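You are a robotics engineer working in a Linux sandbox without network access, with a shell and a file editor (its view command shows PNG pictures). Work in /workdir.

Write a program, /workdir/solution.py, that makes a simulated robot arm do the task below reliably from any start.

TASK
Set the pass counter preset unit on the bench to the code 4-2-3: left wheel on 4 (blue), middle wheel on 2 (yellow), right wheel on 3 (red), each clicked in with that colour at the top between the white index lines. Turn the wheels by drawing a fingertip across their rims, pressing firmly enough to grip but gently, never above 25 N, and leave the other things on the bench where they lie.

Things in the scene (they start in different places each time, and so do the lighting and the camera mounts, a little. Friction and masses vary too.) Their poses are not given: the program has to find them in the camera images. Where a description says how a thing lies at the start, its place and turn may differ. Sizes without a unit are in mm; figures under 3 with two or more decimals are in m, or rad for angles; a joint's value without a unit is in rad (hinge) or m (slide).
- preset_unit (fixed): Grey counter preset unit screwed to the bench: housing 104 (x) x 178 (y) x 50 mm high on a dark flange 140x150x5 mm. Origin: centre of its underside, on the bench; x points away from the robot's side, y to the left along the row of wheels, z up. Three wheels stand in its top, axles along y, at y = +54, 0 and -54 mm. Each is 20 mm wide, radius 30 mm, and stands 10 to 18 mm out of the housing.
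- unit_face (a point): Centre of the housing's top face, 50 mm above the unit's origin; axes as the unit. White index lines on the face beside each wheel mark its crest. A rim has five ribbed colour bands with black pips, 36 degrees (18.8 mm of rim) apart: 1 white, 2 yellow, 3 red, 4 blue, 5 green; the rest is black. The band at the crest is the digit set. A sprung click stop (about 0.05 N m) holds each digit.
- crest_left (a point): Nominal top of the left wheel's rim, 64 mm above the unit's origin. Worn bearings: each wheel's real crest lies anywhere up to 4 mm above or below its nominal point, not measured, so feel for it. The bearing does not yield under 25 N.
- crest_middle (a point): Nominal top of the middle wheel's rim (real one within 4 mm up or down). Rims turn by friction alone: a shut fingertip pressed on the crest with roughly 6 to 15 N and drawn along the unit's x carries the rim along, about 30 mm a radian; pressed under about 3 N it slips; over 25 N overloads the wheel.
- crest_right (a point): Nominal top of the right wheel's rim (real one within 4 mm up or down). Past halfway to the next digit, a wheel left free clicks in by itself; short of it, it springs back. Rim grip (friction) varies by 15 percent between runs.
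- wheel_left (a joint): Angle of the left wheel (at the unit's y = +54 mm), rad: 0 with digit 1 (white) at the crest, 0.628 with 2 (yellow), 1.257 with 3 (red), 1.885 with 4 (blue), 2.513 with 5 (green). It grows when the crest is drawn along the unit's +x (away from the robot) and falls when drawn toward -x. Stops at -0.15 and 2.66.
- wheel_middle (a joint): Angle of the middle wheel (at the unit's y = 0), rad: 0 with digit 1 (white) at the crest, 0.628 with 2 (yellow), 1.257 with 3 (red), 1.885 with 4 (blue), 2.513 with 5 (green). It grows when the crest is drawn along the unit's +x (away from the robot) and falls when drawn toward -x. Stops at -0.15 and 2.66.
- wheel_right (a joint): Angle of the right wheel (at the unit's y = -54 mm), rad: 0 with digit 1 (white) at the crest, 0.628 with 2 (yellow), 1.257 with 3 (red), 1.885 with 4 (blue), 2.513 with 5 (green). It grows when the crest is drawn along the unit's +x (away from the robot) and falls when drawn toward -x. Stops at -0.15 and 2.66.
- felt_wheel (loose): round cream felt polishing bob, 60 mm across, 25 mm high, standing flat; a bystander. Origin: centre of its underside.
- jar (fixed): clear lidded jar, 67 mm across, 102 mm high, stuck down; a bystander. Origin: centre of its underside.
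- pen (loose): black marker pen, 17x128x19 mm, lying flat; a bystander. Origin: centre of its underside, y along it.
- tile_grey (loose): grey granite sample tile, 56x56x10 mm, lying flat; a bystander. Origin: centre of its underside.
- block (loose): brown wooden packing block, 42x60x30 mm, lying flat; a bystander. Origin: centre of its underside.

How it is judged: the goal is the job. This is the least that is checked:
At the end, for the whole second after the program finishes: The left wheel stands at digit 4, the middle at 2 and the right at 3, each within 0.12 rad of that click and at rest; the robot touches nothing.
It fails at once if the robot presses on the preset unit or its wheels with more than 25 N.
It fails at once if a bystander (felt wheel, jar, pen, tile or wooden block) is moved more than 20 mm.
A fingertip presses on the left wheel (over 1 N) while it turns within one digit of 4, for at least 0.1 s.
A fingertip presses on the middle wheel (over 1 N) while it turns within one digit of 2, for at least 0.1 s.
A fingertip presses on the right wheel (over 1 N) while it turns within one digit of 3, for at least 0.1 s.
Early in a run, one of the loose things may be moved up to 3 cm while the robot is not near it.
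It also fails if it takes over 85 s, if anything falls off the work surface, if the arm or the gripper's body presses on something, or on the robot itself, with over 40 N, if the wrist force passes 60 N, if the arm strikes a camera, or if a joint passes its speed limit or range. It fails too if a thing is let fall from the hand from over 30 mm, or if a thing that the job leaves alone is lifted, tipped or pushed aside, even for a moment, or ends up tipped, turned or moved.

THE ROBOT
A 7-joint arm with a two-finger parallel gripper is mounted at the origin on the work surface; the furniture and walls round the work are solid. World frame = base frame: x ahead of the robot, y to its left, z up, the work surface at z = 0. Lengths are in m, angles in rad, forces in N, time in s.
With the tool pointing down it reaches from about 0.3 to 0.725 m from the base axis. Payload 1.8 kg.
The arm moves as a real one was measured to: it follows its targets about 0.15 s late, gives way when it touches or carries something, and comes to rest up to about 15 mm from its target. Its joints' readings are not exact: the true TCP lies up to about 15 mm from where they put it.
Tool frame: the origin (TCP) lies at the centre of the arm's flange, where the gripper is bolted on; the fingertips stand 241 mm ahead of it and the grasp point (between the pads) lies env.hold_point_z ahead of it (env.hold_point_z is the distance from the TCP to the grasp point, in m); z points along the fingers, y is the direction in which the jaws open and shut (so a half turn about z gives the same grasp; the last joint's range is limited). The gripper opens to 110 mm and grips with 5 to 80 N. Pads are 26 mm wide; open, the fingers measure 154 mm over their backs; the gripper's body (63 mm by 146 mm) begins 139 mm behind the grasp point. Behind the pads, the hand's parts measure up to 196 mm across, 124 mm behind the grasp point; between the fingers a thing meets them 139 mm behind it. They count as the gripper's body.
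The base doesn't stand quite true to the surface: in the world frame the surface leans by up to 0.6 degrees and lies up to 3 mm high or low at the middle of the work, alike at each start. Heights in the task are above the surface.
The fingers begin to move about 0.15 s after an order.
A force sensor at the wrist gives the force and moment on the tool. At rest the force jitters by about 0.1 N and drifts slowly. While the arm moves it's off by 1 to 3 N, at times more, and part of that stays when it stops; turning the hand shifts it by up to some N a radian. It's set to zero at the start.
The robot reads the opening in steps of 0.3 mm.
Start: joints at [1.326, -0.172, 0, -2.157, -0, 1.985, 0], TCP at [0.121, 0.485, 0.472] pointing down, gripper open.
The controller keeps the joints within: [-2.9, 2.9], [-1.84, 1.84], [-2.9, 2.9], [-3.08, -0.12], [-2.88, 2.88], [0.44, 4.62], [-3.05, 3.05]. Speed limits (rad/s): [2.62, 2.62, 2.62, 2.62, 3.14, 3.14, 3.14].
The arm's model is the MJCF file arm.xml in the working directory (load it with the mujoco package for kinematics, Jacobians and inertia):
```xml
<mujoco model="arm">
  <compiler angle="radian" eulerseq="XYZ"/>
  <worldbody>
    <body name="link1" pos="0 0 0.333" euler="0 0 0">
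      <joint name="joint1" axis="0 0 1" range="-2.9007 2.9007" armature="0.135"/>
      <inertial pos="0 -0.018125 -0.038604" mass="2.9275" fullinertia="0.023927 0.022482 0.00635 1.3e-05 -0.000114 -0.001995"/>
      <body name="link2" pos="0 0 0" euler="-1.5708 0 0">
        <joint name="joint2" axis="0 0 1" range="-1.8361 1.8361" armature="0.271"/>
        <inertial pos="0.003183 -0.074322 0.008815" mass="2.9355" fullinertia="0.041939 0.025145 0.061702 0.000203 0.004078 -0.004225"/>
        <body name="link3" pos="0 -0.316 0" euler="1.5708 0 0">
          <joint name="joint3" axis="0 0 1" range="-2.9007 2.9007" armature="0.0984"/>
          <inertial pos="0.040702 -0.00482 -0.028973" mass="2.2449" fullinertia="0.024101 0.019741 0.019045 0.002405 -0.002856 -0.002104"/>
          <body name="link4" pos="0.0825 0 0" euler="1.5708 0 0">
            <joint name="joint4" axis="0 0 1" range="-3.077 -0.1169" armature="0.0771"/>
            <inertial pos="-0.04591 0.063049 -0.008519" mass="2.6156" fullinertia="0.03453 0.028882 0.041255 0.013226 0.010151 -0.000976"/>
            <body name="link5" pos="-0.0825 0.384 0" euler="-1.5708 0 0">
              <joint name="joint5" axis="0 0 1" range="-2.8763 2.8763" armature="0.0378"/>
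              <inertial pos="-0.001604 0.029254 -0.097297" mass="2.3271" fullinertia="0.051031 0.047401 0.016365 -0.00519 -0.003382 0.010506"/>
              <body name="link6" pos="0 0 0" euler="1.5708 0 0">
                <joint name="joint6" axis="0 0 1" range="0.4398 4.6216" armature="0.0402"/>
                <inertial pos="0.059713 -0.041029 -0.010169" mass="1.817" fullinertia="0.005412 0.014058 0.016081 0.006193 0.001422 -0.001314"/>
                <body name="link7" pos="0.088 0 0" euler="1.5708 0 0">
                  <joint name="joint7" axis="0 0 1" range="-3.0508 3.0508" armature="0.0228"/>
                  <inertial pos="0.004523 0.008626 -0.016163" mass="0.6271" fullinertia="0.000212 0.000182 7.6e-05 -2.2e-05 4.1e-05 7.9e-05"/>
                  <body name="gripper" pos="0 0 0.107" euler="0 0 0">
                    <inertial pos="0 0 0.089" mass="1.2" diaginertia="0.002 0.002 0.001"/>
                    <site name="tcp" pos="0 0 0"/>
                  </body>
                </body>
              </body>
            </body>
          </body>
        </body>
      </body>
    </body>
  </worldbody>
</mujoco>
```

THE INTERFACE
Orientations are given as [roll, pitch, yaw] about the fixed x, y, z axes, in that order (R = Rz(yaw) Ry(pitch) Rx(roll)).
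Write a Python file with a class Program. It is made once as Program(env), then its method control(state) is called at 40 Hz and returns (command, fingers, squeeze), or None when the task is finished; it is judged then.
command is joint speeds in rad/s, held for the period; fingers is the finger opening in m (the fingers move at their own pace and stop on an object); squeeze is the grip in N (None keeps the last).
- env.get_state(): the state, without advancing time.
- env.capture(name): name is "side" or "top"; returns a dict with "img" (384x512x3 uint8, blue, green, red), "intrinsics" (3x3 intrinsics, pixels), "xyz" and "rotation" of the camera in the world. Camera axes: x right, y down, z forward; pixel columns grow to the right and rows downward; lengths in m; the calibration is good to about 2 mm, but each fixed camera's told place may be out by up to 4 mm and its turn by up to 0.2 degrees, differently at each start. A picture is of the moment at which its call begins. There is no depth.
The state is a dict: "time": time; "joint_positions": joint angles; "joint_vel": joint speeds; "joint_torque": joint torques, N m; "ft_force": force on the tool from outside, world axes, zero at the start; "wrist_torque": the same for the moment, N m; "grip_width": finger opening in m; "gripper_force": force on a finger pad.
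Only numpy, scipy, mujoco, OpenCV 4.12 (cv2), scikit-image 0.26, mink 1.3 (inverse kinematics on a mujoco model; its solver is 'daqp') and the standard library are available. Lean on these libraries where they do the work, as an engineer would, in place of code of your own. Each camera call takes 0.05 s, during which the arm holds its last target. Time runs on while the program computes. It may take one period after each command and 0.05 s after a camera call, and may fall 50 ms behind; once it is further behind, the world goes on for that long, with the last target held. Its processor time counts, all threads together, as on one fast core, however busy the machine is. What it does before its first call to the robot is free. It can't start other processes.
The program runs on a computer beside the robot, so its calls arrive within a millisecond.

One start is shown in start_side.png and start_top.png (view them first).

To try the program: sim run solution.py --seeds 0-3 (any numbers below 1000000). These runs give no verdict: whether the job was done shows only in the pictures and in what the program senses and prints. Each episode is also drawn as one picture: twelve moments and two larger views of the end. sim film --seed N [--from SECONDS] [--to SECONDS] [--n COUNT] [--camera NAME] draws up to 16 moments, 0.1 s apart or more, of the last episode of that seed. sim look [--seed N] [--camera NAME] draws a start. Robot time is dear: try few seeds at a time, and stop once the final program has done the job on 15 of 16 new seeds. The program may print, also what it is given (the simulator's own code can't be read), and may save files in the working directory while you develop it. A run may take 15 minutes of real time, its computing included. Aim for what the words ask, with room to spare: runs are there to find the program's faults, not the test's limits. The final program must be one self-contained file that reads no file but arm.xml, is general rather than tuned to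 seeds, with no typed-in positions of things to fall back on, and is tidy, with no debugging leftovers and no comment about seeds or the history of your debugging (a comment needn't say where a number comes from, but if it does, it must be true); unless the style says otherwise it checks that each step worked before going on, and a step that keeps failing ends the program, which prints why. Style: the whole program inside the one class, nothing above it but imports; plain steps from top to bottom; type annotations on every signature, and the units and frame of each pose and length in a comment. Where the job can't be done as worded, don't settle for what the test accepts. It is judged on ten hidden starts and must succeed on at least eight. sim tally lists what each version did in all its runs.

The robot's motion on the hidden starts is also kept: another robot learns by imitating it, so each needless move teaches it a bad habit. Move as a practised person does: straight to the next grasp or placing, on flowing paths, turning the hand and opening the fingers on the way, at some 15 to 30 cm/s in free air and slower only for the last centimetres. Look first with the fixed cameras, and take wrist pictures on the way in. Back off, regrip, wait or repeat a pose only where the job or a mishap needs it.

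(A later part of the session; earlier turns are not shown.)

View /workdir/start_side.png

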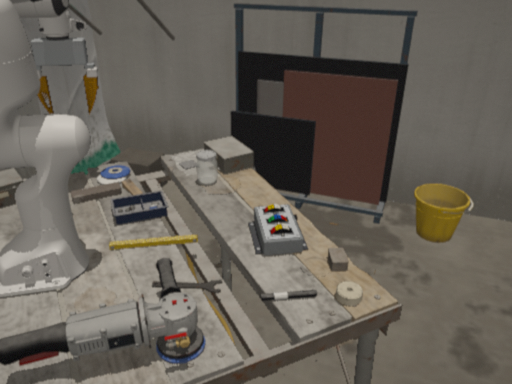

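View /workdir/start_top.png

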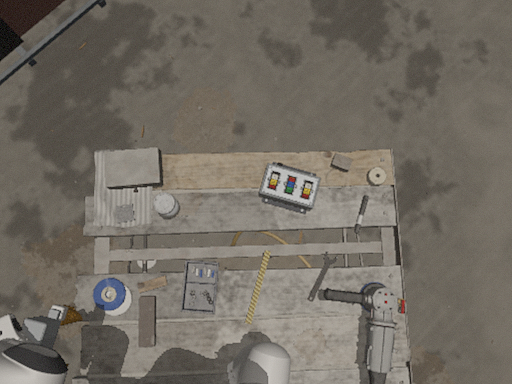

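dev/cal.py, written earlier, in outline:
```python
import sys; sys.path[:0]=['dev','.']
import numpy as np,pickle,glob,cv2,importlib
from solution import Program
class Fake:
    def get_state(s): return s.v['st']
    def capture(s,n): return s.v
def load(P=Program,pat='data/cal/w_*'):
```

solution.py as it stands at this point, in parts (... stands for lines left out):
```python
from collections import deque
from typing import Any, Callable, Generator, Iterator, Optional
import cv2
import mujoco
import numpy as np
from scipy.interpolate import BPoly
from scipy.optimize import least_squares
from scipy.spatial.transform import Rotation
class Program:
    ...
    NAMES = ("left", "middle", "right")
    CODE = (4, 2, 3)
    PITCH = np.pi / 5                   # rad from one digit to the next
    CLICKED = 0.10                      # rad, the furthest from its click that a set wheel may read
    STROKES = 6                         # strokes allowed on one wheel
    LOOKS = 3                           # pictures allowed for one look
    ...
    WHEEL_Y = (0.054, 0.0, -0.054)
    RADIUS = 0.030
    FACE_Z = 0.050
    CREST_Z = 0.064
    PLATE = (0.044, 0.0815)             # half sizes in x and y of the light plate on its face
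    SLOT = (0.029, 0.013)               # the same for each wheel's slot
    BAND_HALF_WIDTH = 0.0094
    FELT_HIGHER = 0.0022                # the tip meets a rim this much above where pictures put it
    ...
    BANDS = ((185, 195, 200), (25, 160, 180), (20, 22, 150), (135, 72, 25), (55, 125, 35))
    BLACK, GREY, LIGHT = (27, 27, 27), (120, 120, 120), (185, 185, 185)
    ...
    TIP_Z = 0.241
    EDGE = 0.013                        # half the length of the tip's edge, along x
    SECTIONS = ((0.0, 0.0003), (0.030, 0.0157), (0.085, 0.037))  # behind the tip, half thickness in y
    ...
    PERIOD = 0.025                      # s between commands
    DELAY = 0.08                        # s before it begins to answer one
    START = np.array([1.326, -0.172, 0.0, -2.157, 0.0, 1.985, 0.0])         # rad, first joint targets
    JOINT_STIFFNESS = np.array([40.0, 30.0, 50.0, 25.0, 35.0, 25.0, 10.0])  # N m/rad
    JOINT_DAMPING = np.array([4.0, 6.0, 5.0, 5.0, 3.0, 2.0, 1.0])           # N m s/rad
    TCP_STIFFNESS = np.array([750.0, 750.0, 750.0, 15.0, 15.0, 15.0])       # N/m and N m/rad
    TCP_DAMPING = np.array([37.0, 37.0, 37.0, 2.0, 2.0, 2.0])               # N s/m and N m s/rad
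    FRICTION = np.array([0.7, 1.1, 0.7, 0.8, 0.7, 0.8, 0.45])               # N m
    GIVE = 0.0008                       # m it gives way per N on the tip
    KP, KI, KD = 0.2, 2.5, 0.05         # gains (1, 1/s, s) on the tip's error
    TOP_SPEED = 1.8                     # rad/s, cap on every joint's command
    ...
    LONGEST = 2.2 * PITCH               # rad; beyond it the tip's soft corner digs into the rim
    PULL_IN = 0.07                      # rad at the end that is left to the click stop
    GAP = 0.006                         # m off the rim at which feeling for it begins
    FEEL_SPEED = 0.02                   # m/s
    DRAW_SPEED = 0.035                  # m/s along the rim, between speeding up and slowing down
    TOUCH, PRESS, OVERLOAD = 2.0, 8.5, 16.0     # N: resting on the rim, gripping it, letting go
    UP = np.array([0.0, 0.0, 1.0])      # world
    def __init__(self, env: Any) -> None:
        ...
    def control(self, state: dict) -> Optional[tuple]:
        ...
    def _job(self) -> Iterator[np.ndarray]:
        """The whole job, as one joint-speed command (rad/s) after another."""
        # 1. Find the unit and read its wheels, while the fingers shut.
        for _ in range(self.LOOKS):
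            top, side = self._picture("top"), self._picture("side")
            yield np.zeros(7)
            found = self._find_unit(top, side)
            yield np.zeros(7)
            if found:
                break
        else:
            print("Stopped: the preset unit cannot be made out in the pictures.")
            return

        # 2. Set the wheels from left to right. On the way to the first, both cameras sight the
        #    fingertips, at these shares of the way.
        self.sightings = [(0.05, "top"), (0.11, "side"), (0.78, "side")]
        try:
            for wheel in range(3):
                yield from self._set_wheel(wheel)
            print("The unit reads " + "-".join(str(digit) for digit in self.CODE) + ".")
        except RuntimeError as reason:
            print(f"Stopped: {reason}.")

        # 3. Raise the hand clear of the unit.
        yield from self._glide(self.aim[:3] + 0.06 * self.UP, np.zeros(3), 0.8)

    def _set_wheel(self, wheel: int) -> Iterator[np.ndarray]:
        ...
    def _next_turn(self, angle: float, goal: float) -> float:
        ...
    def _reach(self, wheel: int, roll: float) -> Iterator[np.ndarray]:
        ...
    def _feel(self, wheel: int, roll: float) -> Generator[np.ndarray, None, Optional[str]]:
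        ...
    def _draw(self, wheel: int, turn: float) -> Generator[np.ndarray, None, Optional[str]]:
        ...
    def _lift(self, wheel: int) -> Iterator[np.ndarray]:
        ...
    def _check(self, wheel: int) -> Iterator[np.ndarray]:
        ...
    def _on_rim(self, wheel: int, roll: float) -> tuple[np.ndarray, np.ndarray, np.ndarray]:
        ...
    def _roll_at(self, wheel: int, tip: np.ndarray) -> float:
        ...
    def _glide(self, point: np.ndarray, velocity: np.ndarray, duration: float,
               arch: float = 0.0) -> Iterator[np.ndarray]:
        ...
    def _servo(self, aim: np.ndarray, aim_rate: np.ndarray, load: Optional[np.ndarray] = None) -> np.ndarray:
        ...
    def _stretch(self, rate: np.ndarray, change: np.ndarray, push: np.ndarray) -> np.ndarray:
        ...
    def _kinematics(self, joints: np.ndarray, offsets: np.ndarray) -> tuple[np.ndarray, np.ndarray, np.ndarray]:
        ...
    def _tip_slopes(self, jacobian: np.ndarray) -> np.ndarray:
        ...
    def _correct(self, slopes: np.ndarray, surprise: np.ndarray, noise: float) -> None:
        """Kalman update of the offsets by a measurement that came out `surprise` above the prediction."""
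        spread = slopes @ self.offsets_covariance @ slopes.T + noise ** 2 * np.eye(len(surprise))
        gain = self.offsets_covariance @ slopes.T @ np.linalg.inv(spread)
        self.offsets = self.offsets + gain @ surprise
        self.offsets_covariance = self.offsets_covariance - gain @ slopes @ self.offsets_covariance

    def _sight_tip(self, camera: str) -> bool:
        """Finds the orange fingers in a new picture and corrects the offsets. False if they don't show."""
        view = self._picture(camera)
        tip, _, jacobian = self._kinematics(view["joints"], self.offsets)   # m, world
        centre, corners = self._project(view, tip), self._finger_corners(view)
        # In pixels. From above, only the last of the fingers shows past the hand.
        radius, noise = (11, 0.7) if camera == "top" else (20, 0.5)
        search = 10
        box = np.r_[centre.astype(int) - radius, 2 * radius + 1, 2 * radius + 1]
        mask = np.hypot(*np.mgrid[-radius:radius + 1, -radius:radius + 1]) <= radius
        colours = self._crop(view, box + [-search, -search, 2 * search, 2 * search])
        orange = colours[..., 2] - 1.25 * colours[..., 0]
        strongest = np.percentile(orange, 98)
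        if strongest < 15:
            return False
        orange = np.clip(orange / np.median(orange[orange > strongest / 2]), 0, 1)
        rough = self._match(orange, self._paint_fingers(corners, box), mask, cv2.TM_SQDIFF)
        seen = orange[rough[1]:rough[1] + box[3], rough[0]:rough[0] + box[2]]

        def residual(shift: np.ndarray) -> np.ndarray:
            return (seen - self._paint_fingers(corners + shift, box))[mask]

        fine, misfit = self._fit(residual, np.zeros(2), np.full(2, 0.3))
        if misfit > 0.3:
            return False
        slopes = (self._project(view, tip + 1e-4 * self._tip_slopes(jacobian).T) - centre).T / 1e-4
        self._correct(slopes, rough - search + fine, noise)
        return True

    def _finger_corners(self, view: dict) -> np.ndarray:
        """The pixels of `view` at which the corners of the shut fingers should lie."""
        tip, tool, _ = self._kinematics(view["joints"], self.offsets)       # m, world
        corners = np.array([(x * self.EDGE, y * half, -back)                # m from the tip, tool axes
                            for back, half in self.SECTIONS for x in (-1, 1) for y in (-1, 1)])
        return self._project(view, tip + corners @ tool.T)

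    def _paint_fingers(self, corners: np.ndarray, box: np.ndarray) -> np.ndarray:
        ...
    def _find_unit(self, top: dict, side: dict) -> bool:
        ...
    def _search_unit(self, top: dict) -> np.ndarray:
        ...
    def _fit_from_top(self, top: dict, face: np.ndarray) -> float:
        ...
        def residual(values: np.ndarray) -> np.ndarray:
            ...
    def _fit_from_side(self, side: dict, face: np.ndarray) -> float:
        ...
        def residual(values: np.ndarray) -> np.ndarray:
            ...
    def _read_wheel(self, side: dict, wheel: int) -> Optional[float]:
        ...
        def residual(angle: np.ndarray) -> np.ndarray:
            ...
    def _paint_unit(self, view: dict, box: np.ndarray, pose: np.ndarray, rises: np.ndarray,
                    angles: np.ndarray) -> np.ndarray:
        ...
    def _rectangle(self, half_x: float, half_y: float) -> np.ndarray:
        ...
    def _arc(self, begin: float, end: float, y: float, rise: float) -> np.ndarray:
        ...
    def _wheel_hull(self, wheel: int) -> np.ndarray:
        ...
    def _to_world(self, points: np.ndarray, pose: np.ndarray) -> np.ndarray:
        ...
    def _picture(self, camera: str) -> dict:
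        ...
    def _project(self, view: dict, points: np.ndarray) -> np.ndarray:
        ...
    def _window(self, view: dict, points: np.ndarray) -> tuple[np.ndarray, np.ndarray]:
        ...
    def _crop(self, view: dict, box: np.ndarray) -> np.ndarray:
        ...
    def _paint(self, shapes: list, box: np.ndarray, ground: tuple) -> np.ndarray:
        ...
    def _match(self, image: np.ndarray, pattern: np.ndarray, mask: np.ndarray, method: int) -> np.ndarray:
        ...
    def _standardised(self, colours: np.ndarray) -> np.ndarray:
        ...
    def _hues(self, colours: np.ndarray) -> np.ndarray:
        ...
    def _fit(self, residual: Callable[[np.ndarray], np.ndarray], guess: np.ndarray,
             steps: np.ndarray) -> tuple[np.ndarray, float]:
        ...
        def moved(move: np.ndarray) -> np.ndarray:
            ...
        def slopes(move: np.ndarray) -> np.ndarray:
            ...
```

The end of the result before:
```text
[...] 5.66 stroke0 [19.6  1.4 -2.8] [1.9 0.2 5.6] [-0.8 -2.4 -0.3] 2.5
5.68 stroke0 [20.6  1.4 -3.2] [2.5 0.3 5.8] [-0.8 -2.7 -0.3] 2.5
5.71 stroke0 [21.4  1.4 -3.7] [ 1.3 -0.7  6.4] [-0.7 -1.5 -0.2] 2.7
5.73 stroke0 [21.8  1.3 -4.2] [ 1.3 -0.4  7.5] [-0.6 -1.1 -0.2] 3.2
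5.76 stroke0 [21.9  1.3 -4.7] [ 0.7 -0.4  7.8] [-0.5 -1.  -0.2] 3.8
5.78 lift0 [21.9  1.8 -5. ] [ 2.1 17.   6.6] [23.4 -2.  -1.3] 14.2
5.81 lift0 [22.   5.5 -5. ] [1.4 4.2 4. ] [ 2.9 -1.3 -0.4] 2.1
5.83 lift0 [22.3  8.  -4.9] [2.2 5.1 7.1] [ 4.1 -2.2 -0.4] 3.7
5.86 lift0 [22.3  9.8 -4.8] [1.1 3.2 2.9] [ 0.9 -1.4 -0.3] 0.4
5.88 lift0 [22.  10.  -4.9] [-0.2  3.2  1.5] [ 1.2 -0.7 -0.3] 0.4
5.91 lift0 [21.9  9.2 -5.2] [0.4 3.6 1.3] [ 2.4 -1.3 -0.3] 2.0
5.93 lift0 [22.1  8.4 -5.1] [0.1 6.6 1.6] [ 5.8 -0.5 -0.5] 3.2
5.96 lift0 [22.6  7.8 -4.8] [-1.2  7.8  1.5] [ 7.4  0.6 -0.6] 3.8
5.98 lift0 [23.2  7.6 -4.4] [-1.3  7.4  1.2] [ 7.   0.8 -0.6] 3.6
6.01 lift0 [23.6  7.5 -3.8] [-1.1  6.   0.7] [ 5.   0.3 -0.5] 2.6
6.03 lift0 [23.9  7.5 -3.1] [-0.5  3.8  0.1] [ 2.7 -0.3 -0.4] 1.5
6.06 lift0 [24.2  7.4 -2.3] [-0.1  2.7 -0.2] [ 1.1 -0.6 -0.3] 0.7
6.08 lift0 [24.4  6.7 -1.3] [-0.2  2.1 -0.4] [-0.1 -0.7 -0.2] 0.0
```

```bash
cd /workdir; cat > dev/cal3.py <<'E'
import sys; sys.path[:0]=['dev','.']
from cal import *
Z=np.zeros(10)
def key(d): return round(d['pics'][0]['xyz'][0],5)
X={}
for f in sorted(glob.glob('data/e2_*'))+sorted(glob.glob('data/w_*'))+sorted(glob.glob('data/old/w_*')):
    d=pickle.load(open(f,'rb')); X.setdefault(key(d),[]).extend([v for v in d['pics'][2:] if v['name']=='side' and v['tag'][:4]!='lift' and v['tag']!='end'])
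S=[]
for d,e,p in load():
    H=hits(d); E=[(p._kinematics(q,Z)[0]-p.crests[w])@p.axes*1e3 for q,w in zip(H,(0,0,0,1,2))]
    ty=-(E[1][1]+E[2][1])/2; tz=-np.mean([E[0][2],E[3][2],E[4][2]]); V=[]
    for v in [d['pics'][4]]+X.get(key(d),[]):
        e.v=v; vv=p._picture('side'); tip=p._kinematics(vv['joints'],Z)[0]
        if np.linalg.norm(tip-p.crests[0])<.11: V.append(vv)
    S.append((p,ty,tz,V,d['pics'][1]['img'].astype(np.float32)))
def sight(p,view,bg,radius=20,k=None,dil=False,sec=None,up=0):
    if sec: p.SECTIONS=sec
    tip=p._kinematics(view['joints'],Z)[0]; centre,corners=p._project(view,tip),p._finger_corners(view); search=10
    box=np.r_[centre.astype(int)-radius,2*radius+1,2*radius+1]; mask=np.hypot(*np.mgrid[-radius:radius+1,-radius:radius+1])<=radius
    big=box+[-search,-search,2*search,2*search]; c=p._crop(view,big)
    if k is None: b=cv2.GaussianBlur(p._crop(dict(img=bg),big),(3,3),.7); k=np.clip((b[...,2]+1)/(b[...,0]+1),.9,1.5)
    o=c[...,2]-k*c[...,0]; o=np.clip(o/np.median(o[o>np.percentile(o,98)/2]),-.3,1)
    r=p._match(o,p._paint_fingers(corners,box),mask,cv2.TM_SQDIFF); seen=o[r[1]:r[1]+box[3],r[0]:r[0]+box[2]]
    if dil:
        side=np.sign(corners[:,0]-centre[0]-0)[:,None]*[1,0]
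        f,m=p._fit(lambda x:(seen-p._paint_fingers(corners+x[:2]+side*x[2],box))[mask],np.zeros(3),np.full(3,.3))
    else: f,m=p._fit(lambda x:(seen-p._paint_fingers(corners+x,box))[mask],np.zeros(2),np.full(2,.3))
    return r-search+f[:2],tip
def test(**kw):
    R=[]
    for p,ty,tz,V,bg in S:
        r=[]
        for v in V:
            o,c=sight(p,v,bg,**kw); J=np.array([(p._project(v,c+a*1e-3)-p._project(v,c)) for a in p.axes.T]).T
            r.append(np.linalg.solve(J[:,:2],o-J[:,2]*tz)[1]-ty)
        R.append(r)
    m=np.array([np.mean(r) for r in R]); a=np.array([r[0] for r in R])
    print(kw,'y err first',a.round(1),'sd %.2f'%a.std(),'| seed means',m.round(1),'mean %.1f sd %.2f within %.2f'%(m.mean(),m.std(),np.std(np.concatenate([np.array(r)-np.mean(r) for r in R if len(r)>1]))))
if __name__=='__main__':
  print([round(s[0].pose[2],2) for s in S],[len(s[3]) for s in S])
  for k in (1.25,None):
    for radius in (20,12,8):
        for dil in (False,True): test(k=k,radius=radius,dil=dil)
E
OMP_NUM_THREADS=1 python dev/cal3.py
```

```text
[np.float64(-0.24), np.float64(0.0), np.float64(0.27), np.float64(0.07), np.float64(-0.15), np.float64(-0.07), np.float64(-0.07), np.float64(-0.41)] [8, 7, 7, 8, 6, 6, 1, 1]
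{'k': 1.25, 'radius': 20, 'dil': False} y err first [ 2.7 -0.2 -1.8 -2.3  7.9 -1.   1.8 -0. ] sd 3.08 | seed means [ 2.2 -0.2 -0.6 -2.7  5.2 -0.8  1.8 -0. ] mean 0.6 sd 2.25 within 1.31
{'k': 1.25, 'radius': 20, 'dil': True} y err first [ 2.4 -5.  -1.6 -1.2  3.6 -1.8  2.1  0.2] sd 2.62 | seed means [ 1.7 -1.1 -0.2 -1.3  2.9 -0.3  2.1  0.2] mean 0.5 sd 1.44 within 1.40
{'k': 1.25, 'radius': 12, 'dil': False} y err first [ 2.1 -3.  -2.4 -2.1  6.3 -0.8  1.9 -0.6] sd 2.89 | seed means [ 2.  -1.5 -1.2 -2.2  4.  -0.8  1.9 -0.6] mean 0.2 sd 2.03 within 1.43
{'k': 1.25, 'radius': 12, 'dil': True} y err first [ 1.8 -3.1 -2.  -0.6  4.  -0.8  1.8 -0.8] sd 2.17 | seed means [ 1.3 -1.5 -0.6 -1.1  2.8 -0.8  1.8 -0.8] mean 0.2 sd 1.48 within 1.25
{'k': 1.25, 'radius': 8, 'dil': False} y err first [ 2.5 -2.7 -2.5 -1.5  5.2 -1.4  1.8 -0.7] sd 2.62 | seed means [ 2.  -1.  -0.9 -1.9  3.2 -1.1  1.8 -0.7] mean 0.2 sd 1.76 within 1.39
{'k': 1.25, 'radius': 8, 'dil': True} y err first [ 1.9 -3.5 -2.  -0.7  3.9 -0.4  1.2 -0.9] sd 2.19 | seed means [ 1.1 -1.5 -0.7 -1.2  2.4 -1.   1.2 -0.9] mean -0.1 sd 1.35 within 1.24
{'k': None, 'radius': 20, 'dil': False} y err first [ 2.7 -1.7 -2.3 -3.   1.6 -1.4  2.   0.7] sd 2.04 | seed means [ 2.1 -1.3 -0.7 -2.6  1.8 -2.2  2.   0.7] mean -0.0 sd 1.81 within 1.17
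{'k': None, 'radius': 20, 'dil': True} y err first [ 2.7 -3.6 -1.9  0.6  1.6 -0.   2.   0.2] sd 1.94 | seed means [ 1.9 -1.  -0.1 -0.5  1.5 -0.6  2.   0.2] mean 0.4 sd 1.14 within 1.53
{'k': None, 'radius': 12, 'dil': False} y err first [ 2.4 -2.9 -2.6 -0.8  1.4 -1.5  1.9  0.7] sd 1.92 | seed means [ 2.  -1.4 -0.7 -1.7  1.7 -1.8  1.9  0.7] mean 0.1 sd 1.55 within 1.36
{'k': None, 'radius': 12, 'dil': True} y err first [ 1.7 -2.9 -2.1  1.1  1.4 -1.5  1.4  0.6] sd 1.70 | seed means [ 1.2 -1.1 -0.1 -0.2  1.  -1.1  1.4  0.6] mean 0.2 sd 0.92 within 1.42
{'k': None, 'radius': 8, 'dil': False} y err first [ 2.4 -2.8 -2.6 -0.4  0.8 -1.2  1.8  0.5] sd 1.81 | seed means [ 2.2 -1.2 -0.4 -1.1  1.5 -1.6  1.8  0.5] mean 0.2 sd 1.39 within 1.43
{'k': None, 'radius': 8, 'dil': True} y err first [ 1.7 -3.  -2.2  0.9  0.9 -0.2  0.7  0.4] sd 1.54 | seed means [ 1.1 -1.3 -0.1 -0.2  0.6 -0.9  0.7  0.4] mean 0.0 sd 0.78 within 1.46
```

```bash
cd /workdir; python - <<'E'
s=open('solution.py').read()
def rep(a,b):
    global s
    assert s.count(a)==1,a
    s=s.replace(a,b)
a=s.index('    def _sight_tip('); b=s.index('    def _finger_corners(')
s=s[:a]+'''    def _sight_tip(self, camera: str, noise: float) -> bool:
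        """Corrects the offsets by where a new picture shows the tip, to `noise` pixels. False if it doesn't show."""
        view = self._picture(camera)
        tip, _, jacobian = self._kinematics(view["joints"], self.offsets)   # m, world
        centre, corners = self._project(view, tip), self._finger_corners(view)
        # Sizes in pixels. From above, only the last of the fingers shows past the hand.
        radius, search = 11 if camera == "top" else 20, 10
        box = np.r_[centre.astype(int) - radius, 2 * radius + 1, 2 * radius + 1]
        from_tip = np.hypot(*np.mgrid[-radius:radius + 1, -radius:radius + 1])

        # How orange each pixel is: its red beyond what the tint of the scene behind it accounts for.
        wide = box + [-search, -search, 2 * search, 2 * search]
        colours, behind = self._crop(view, wide), cv2.blur(self._crop(self.scene[camera], wide), (3, 3)) + 1
        orange = colours[..., 2] - np.clip(behind[..., 2] / behind[..., 0], 0.9, 1.5) * colours[..., 0]
        strongest = np.percentile(orange, 98)
        if strongest < 15:
            return False
        orange = np.clip(orange / np.median(orange[orange > strongest / 2]), -0.3, 1)

        # Match the fingers to the pixel, then fit the place and the width of their last part.
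        painting = self._paint_fingers(corners, box)
        rough = self._match(orange, painting, from_tip <= radius, cv2.TM_SQDIFF)
        seen = orange[rough[1]:rough[1] + box[3], rough[0]:rough[0] + box[2]]
        mask = (from_tip <= 10) & (cv2.dilate(painting, np.ones((5, 5))) > 0.3)
        outward = np.sign(corners - centre) * [camera == "side", 0]

        def residual(values: np.ndarray) -> np.ndarray:
            return (seen - self._paint_fingers(corners + values[:2] + values[2] * outward, box))[mask]

        fine, misfit = self._fit(residual, np.zeros(3), np.full(3, 0.3))
        if misfit > 0.35:
            return False
        slopes = (self._project(view, tip + 1e-4 * self._tip_slopes(jacobian).T) - centre).T / 1e-4
        self._correct(slopes, rough - search + fine[:2], noise)
        return True

'''+s[b:]
rep('''            top, side = self._picture("top"), self._picture("side")
            yield np.zeros(7)
            found = self._find_unit(top, side)
''','''            self.scene = {camera: self._picture(camera) for camera in ("top", "side")}
            yield np.zeros(7)
            found = self._find_unit(self.scene["top"], self.scene["side"])
''')
open('solution.py','w').write(s)
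E
cat > dev/cal4.py <<'E'
import sys; sys.path[:0]=['dev','.']
from cal import *
Z=np.zeros(10)
key=lambda d:round(d['pics'][0]['xyz'][0],5)
class P(Program):
    def _fit(s,*a): r=super()._fit(*a); s.mis=r[1]; return r
    def _correct(s,H,y,n): s.last=(H,y)
X={}
for f in sorted(glob.glob('data/e2_*'))+sorted(glob.glob('data/w_*'))+sorted(glob.glob('data/old/w_*')):
    d=pickle.load(open(f,'rb')); X.setdefault(key(d),[]).extend([v for v in d['pics'][2:] if v['name']=='side' and v['tag'][:4]!='lift' and v['tag']!='end'])
S=[]
for d,e,p in load(P):
    p.scene={}
    for v in d['pics'][:2]: e.v=v; p.scene[v['name']]=p._picture(v['name'])
    H=hits(d); E=[(p._kinematics(q,Z)[0]-p.crests[w])@p.axes*1e3 for q,w in zip(H,(0,0,0,1,2))]
    near=[v for v in X.get(key(d),[]) if np.linalg.norm(p._kinematics(v['st']['joint_positions'],Z)[0]-p.crests[0])<.11]
    O=[];M=[]
    for v in d['pics'][2:5]+near[:2]:
        e.v=v; assert p._sight_tip(v['name'],1); O.append(p.last); M.append(p.mis)
    print(np.array([o[1] for o in O]).ravel(),np.array(M))
    S.append((O,p.axes.T@p._tip_slopes(p._kinematics(H[0],Z)[2]),-(E[1][1]+E[2][1])/2,-E[0][2]))
def est(O,A,sj,st,nt,ne,ns,touch):
    P=np.diag([sj**2]*7+[st**2]*3); H=np.vstack([o[0] for o in O]); y=np.concatenate([o[1] for o in O]); R=np.repeat([nt,ne]+[ns]*(len(O)-2),2)**2
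    if touch is not None: H=np.vstack([H,A[2]*1e3]); y=np.r_[y,touch]; R=np.r_[R,.6**2]
    return A@P@H.T@np.linalg.solve(H@P@H.T+np.diag(R),y)*1e3
for a in [(.008,.003,.7,.5,.5),(.008,.003,.7,.7,.35),(.008,.003,1,1,.35),(.01,.003,1,1,.35),(.012,.003,1,1,.35),(.01,.002,1,1,.35),(.01,.003,.7,1.5,.35),(.012,.003,.7,1.5,.35),(.012,.002,.7,1.5,.35)]:
  for t in (0,1):
    r=np.array([np.array([0,s[2],s[3]])-est(s[0],s[1],*a,s[3] if t else None) for s in S])
    print(a,t,'y',r[:,1].round(1),'mean %.1f rms %.1f | z mean %.1f sd %.1f'%(r[:,1].mean(),np.sqrt((r[:,1]**2).mean()),r[:,2].mean(),r[:,2].std()))
E
OMP_NUM_THREADS=1 python dev/cal4.py
```

```text
[ 0.13  1.85 -1.88  1.74 -1.68 -0.49 -1.66 -0.04 -1.39 -0.75] [0.13 0.16 0.06 0.04 0.08]
[ 0.4   1.45 -1.53  0.31 -1.5   0.51 -1.57  0.67 -1.64  0.43] [0.14 0.17 0.05 0.04 0.04]
[-0.71  3.97 -4.13  0.46 -4.08  0.18 -4.3  -0.   -4.11  0.03] [0.14 0.18 0.05 0.07 0.07]
[ 2.25  3.16 -1.79  2.34 -1.89  0.36 -1.98  1.04 -1.75  0.75] [0.14 0.16 0.05 0.05 0.05]
[ 0.56  3.91 -4.91  1.76 -3.91  0.17 -4.12  0.04 -3.9   0.23] [0.14 0.18 0.07 0.07 0.08]
[ 0.78  2.97 -3.71  0.96 -2.99  0.53 -2.86  0.35 -3.25  0.77] [0.14 0.13 0.05 0.08 0.07]
[ 1.23  3.55 -1.71  2.01 -1.84 -0.15] [0.17 0.25 0.07]
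[ 0.97  3.18 -2.58 -1.11 -2.21  0.02] [0.15 0.17 0.05]
(0.008, 0.003, 0.7, 0.5, 0.5) 0 y [-0.8  5.9  2.4 -0.7 -3.4  1.4 -1.3  8.9] mean 1.5 rms 4.1 | z mean -1.1 sd 2.3
(0.008, 0.003, 0.7, 0.5, 0.5) 1 y [-0.6  3.   0.9  0.2 -2.   0.5 -1.1  1.5] mean 0.3 rms 1.5 | z mean -0.1 sd 0.3
(0.008, 0.003, 0.7, 0.7, 0.35) 0 y [ 0.4  5.3  1.8 -0.  -2.7  1.1 -0.8  7.8] mean 1.6 rms 3.6 | z mean -1.1 sd 1.7
(0.008, 0.003, 0.7, 0.7, 0.35) 1 y [-0.8  2.7  0.8  0.1 -1.8  0.5 -1.9  0.5] mean 0.0 rms 1.4 | z mean -0.1 sd 0.2
(0.008, 0.003, 1, 1, 0.35) 0 y [ 1.8  4.9  1.5  0.6 -2.2  0.6  0.1  6. ] mean 1.7 rms 3.0 | z mean -1.1 sd 1.3
(0.008, 0.003, 1, 1, 0.35) 1 y [-0.7  2.5  0.7  0.3 -1.7  0.5 -1.9 -0. ] mean -0.0 rms 1.3 | z mean -0.1 sd 0.1
(0.01, 0.003, 1, 1, 0.35) 0 y [ 1.2  4.6  1.   0.  -2.9 -0.  -0.5  5.7] mean 1.1 rms 2.9 | z mean -0.9 sd 1.3
(0.01, 0.003, 1, 1, 0.35) 1 y [-0.9  2.4  0.5  0.1 -1.9  0.4 -2.2 -0.3] mean -0.2 rms 1.4 | z mean -0.1 sd 0.1
(0.012, 0.003, 1, 1, 0.35) 0 y [ 0.8  4.5  0.6 -0.3 -3.3 -0.4 -0.9  5.6] mean 0.8 rms 2.8 | z mean -0.8 sd 1.4
(0.012, 0.003, 1, 1, 0.35) 1 y [-1.1  2.4  0.4  0.  -2.   0.3 -2.4 -0.4] mean -0.3 rms 1.5 | z mean -0.1 sd 0.1
(0.01, 0.002, 1, 1, 0.35) 0 y [ 1.7  4.  -0.1 -0.1 -3.6 -1.3 -0.5  3.8] mean 0.5 rms 2.5 | z mean -0.6 sd 1.3
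(0.01, 0.002, 1, 1, 0.35) 1 y [-0.6  2.4  0.1  0.1 -2.3 -0.  -2.  -0.3] mean -0.3 rms 1.4 | z mean -0.1 sd 0.1
(0.01, 0.003, 0.7, 1.5, 0.35) 0 y [ 2.5  4.2  0.4  0.7 -2.  -0.1  0.2  4.4] mean 1.3 rms 2.4 | z mean -1.0 sd 1.1
(0.01, 0.003, 0.7, 1.5, 0.35) 1 y [-0.8  2.3  0.4  0.2 -1.7  0.3 -2.2 -0.4] mean -0.2 rms 1.3 | z mean -0.1 sd 0.1
(0.012, 0.003, 0.7, 1.5, 0.35) 0 y [ 2.1  4.1 -0.   0.3 -2.4 -0.5 -0.3  4.1] mean 0.9 rms 2.3 | z mean -0.8 sd 1.2
(0.012, 0.003, 0.7, 1.5, 0.35) 1 y [-0.9  2.3  0.3  0.1 -1.9  0.3 -2.4 -0.6] mean -0.3 rms 1.4 | z mean -0.1 sd 0.1
(0.012, 0.002, 0.7, 1.5, 0.35) 0 y [ 2.5  3.6 -1.1  0.1 -3.1 -1.5 -0.4  2.8] mean 0.4 rms 2.2 | z mean -0.6 sd 1.2
(0.012, 0.002, 0.7, 1.5, 0.35) 1 y [-0.6  2.3 -0.1  0.2 -2.3 -0.  -2.2 -0.4] mean -0.4 rms 1.4 | z mean -0.0 sd 0.1
```

```bash
cd /workdir; sed -i 's/^for a in \[.*/for a in [(.01,.0025,.7,1.5,.35),(.01,.0025,.7,99,.35),(.012,.002,.7,99,.35),(.012,.003,.7,99,.35),(.012,.002,.5,99,.35),(.015,.0025,.7,99,.35),(.01,.002,1,99,.35),(.012,.002,99,99,.35)]:/' dev/cal4.py; OMP_NUM_THREADS=1 python dev/cal4.py | tail -16
```

```text
(0.01, 0.0025, 0.7, 1.5, 0.35) 0 y [ 2.6  4.  -0.1  0.5 -2.4 -0.6 -0.1  3.6] mean 0.9 rms 2.3 | z mean -0.8 sd 1.2
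(0.01, 0.0025, 0.7, 1.5, 0.35) 1 y [-0.6  2.4  0.3  0.2 -1.9  0.2 -2.1 -0.4] mean -0.3 rms 1.3 | z mean -0.1 sd 0.1
(0.01, 0.0025, 0.7, 99, 0.35) 0 y [ 3.6  3.7 -0.5  0.9 -1.9 -0.8  0.5  2.3] mean 1.0 rms 2.2 | z mean -0.8 sd 1.1
(0.01, 0.0025, 0.7, 99, 0.35) 1 y [-0.5  2.3  0.2  0.2 -1.8  0.2 -2.1 -0.6] mean -0.3 rms 1.3 | z mean -0.1 sd 0.1
(0.012, 0.002, 0.7, 99, 0.35) 0 y [ 3.3  3.4 -1.4  0.4 -2.6 -1.6 -0.1  1.7] mean 0.4 rms 2.1 | z mean -0.6 sd 1.2
(0.012, 0.002, 0.7, 99, 0.35) 1 y [-0.5  2.3 -0.1  0.2 -2.1 -0.1 -2.2 -0.6] mean -0.4 rms 1.4 | z mean -0.0 sd 0.1
(0.012, 0.003, 0.7, 99, 0.35) 0 y [ 3.5  3.6 -0.5  0.8 -1.7 -0.8  0.5  2.3] mean 1.0 rms 2.1 | z mean -0.8 sd 1.1
(0.012, 0.003, 0.7, 99, 0.35) 1 y [-0.8  2.2  0.3  0.2 -1.7  0.2 -2.4 -0.9] mean -0.4 rms 1.4 | z mean -0.0 sd 0.1
(0.012, 0.002, 0.5, 99, 0.35) 0 y [ 3.4  3.3 -1.5  0.4 -2.6 -1.6 -0.1  1.7] mean 0.4 rms 2.1 | z mean -0.5 sd 1.2
(0.012, 0.002, 0.5, 99, 0.35) 1 y [-0.5  2.3 -0.2  0.2 -2.1 -0.1 -2.2 -0.5] mean -0.4 rms 1.4 | z mean -0.0 sd 0.1
(0.015, 0.0025, 0.7, 99, 0.35) 0 y [ 3.2  3.3 -1.4  0.4 -2.4 -1.6 -0.   1.7] mean 0.4 rms 2.1 | z mean -0.6 sd 1.2
(0.015, 0.0025, 0.7, 99, 0.35) 1 y [-0.9  2.1 -0.1  0.2 -2.   0.1 -2.4 -1. ] mean -0.5 rms 1.4 | z mean -0.0 sd 0.1
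(0.01, 0.002, 1, 99, 0.35) 0 y [ 3.5  3.6 -0.8  0.6 -2.4 -1.2  0.2  2. ] mean 0.7 rms 2.2 | z mean -0.7 sd 1.2
(0.01, 0.002, 1, 99, 0.35) 1 y [-0.4  2.3  0.1  0.3 -2.   0.  -2.1 -0.5] mean -0.3 rms 1.3 | z mean -0.1 sd 0.1
(0.012, 0.002, 99, 99, 0.35) 0 y [ 2.9  4.   0.1  0.8 -3.3 -1.2  0.7  2.2] mean 0.8 rms 2.3 | z mean -0.8 sd 1.1
(0.012, 0.002, 99, 99, 0.35) 1 y [-0.9  2.2  0.1  0.3 -2.2  0.1 -2.3 -1.2] mean -0.5 rms 1.5 | z mean -0.0 sd 0.0
```

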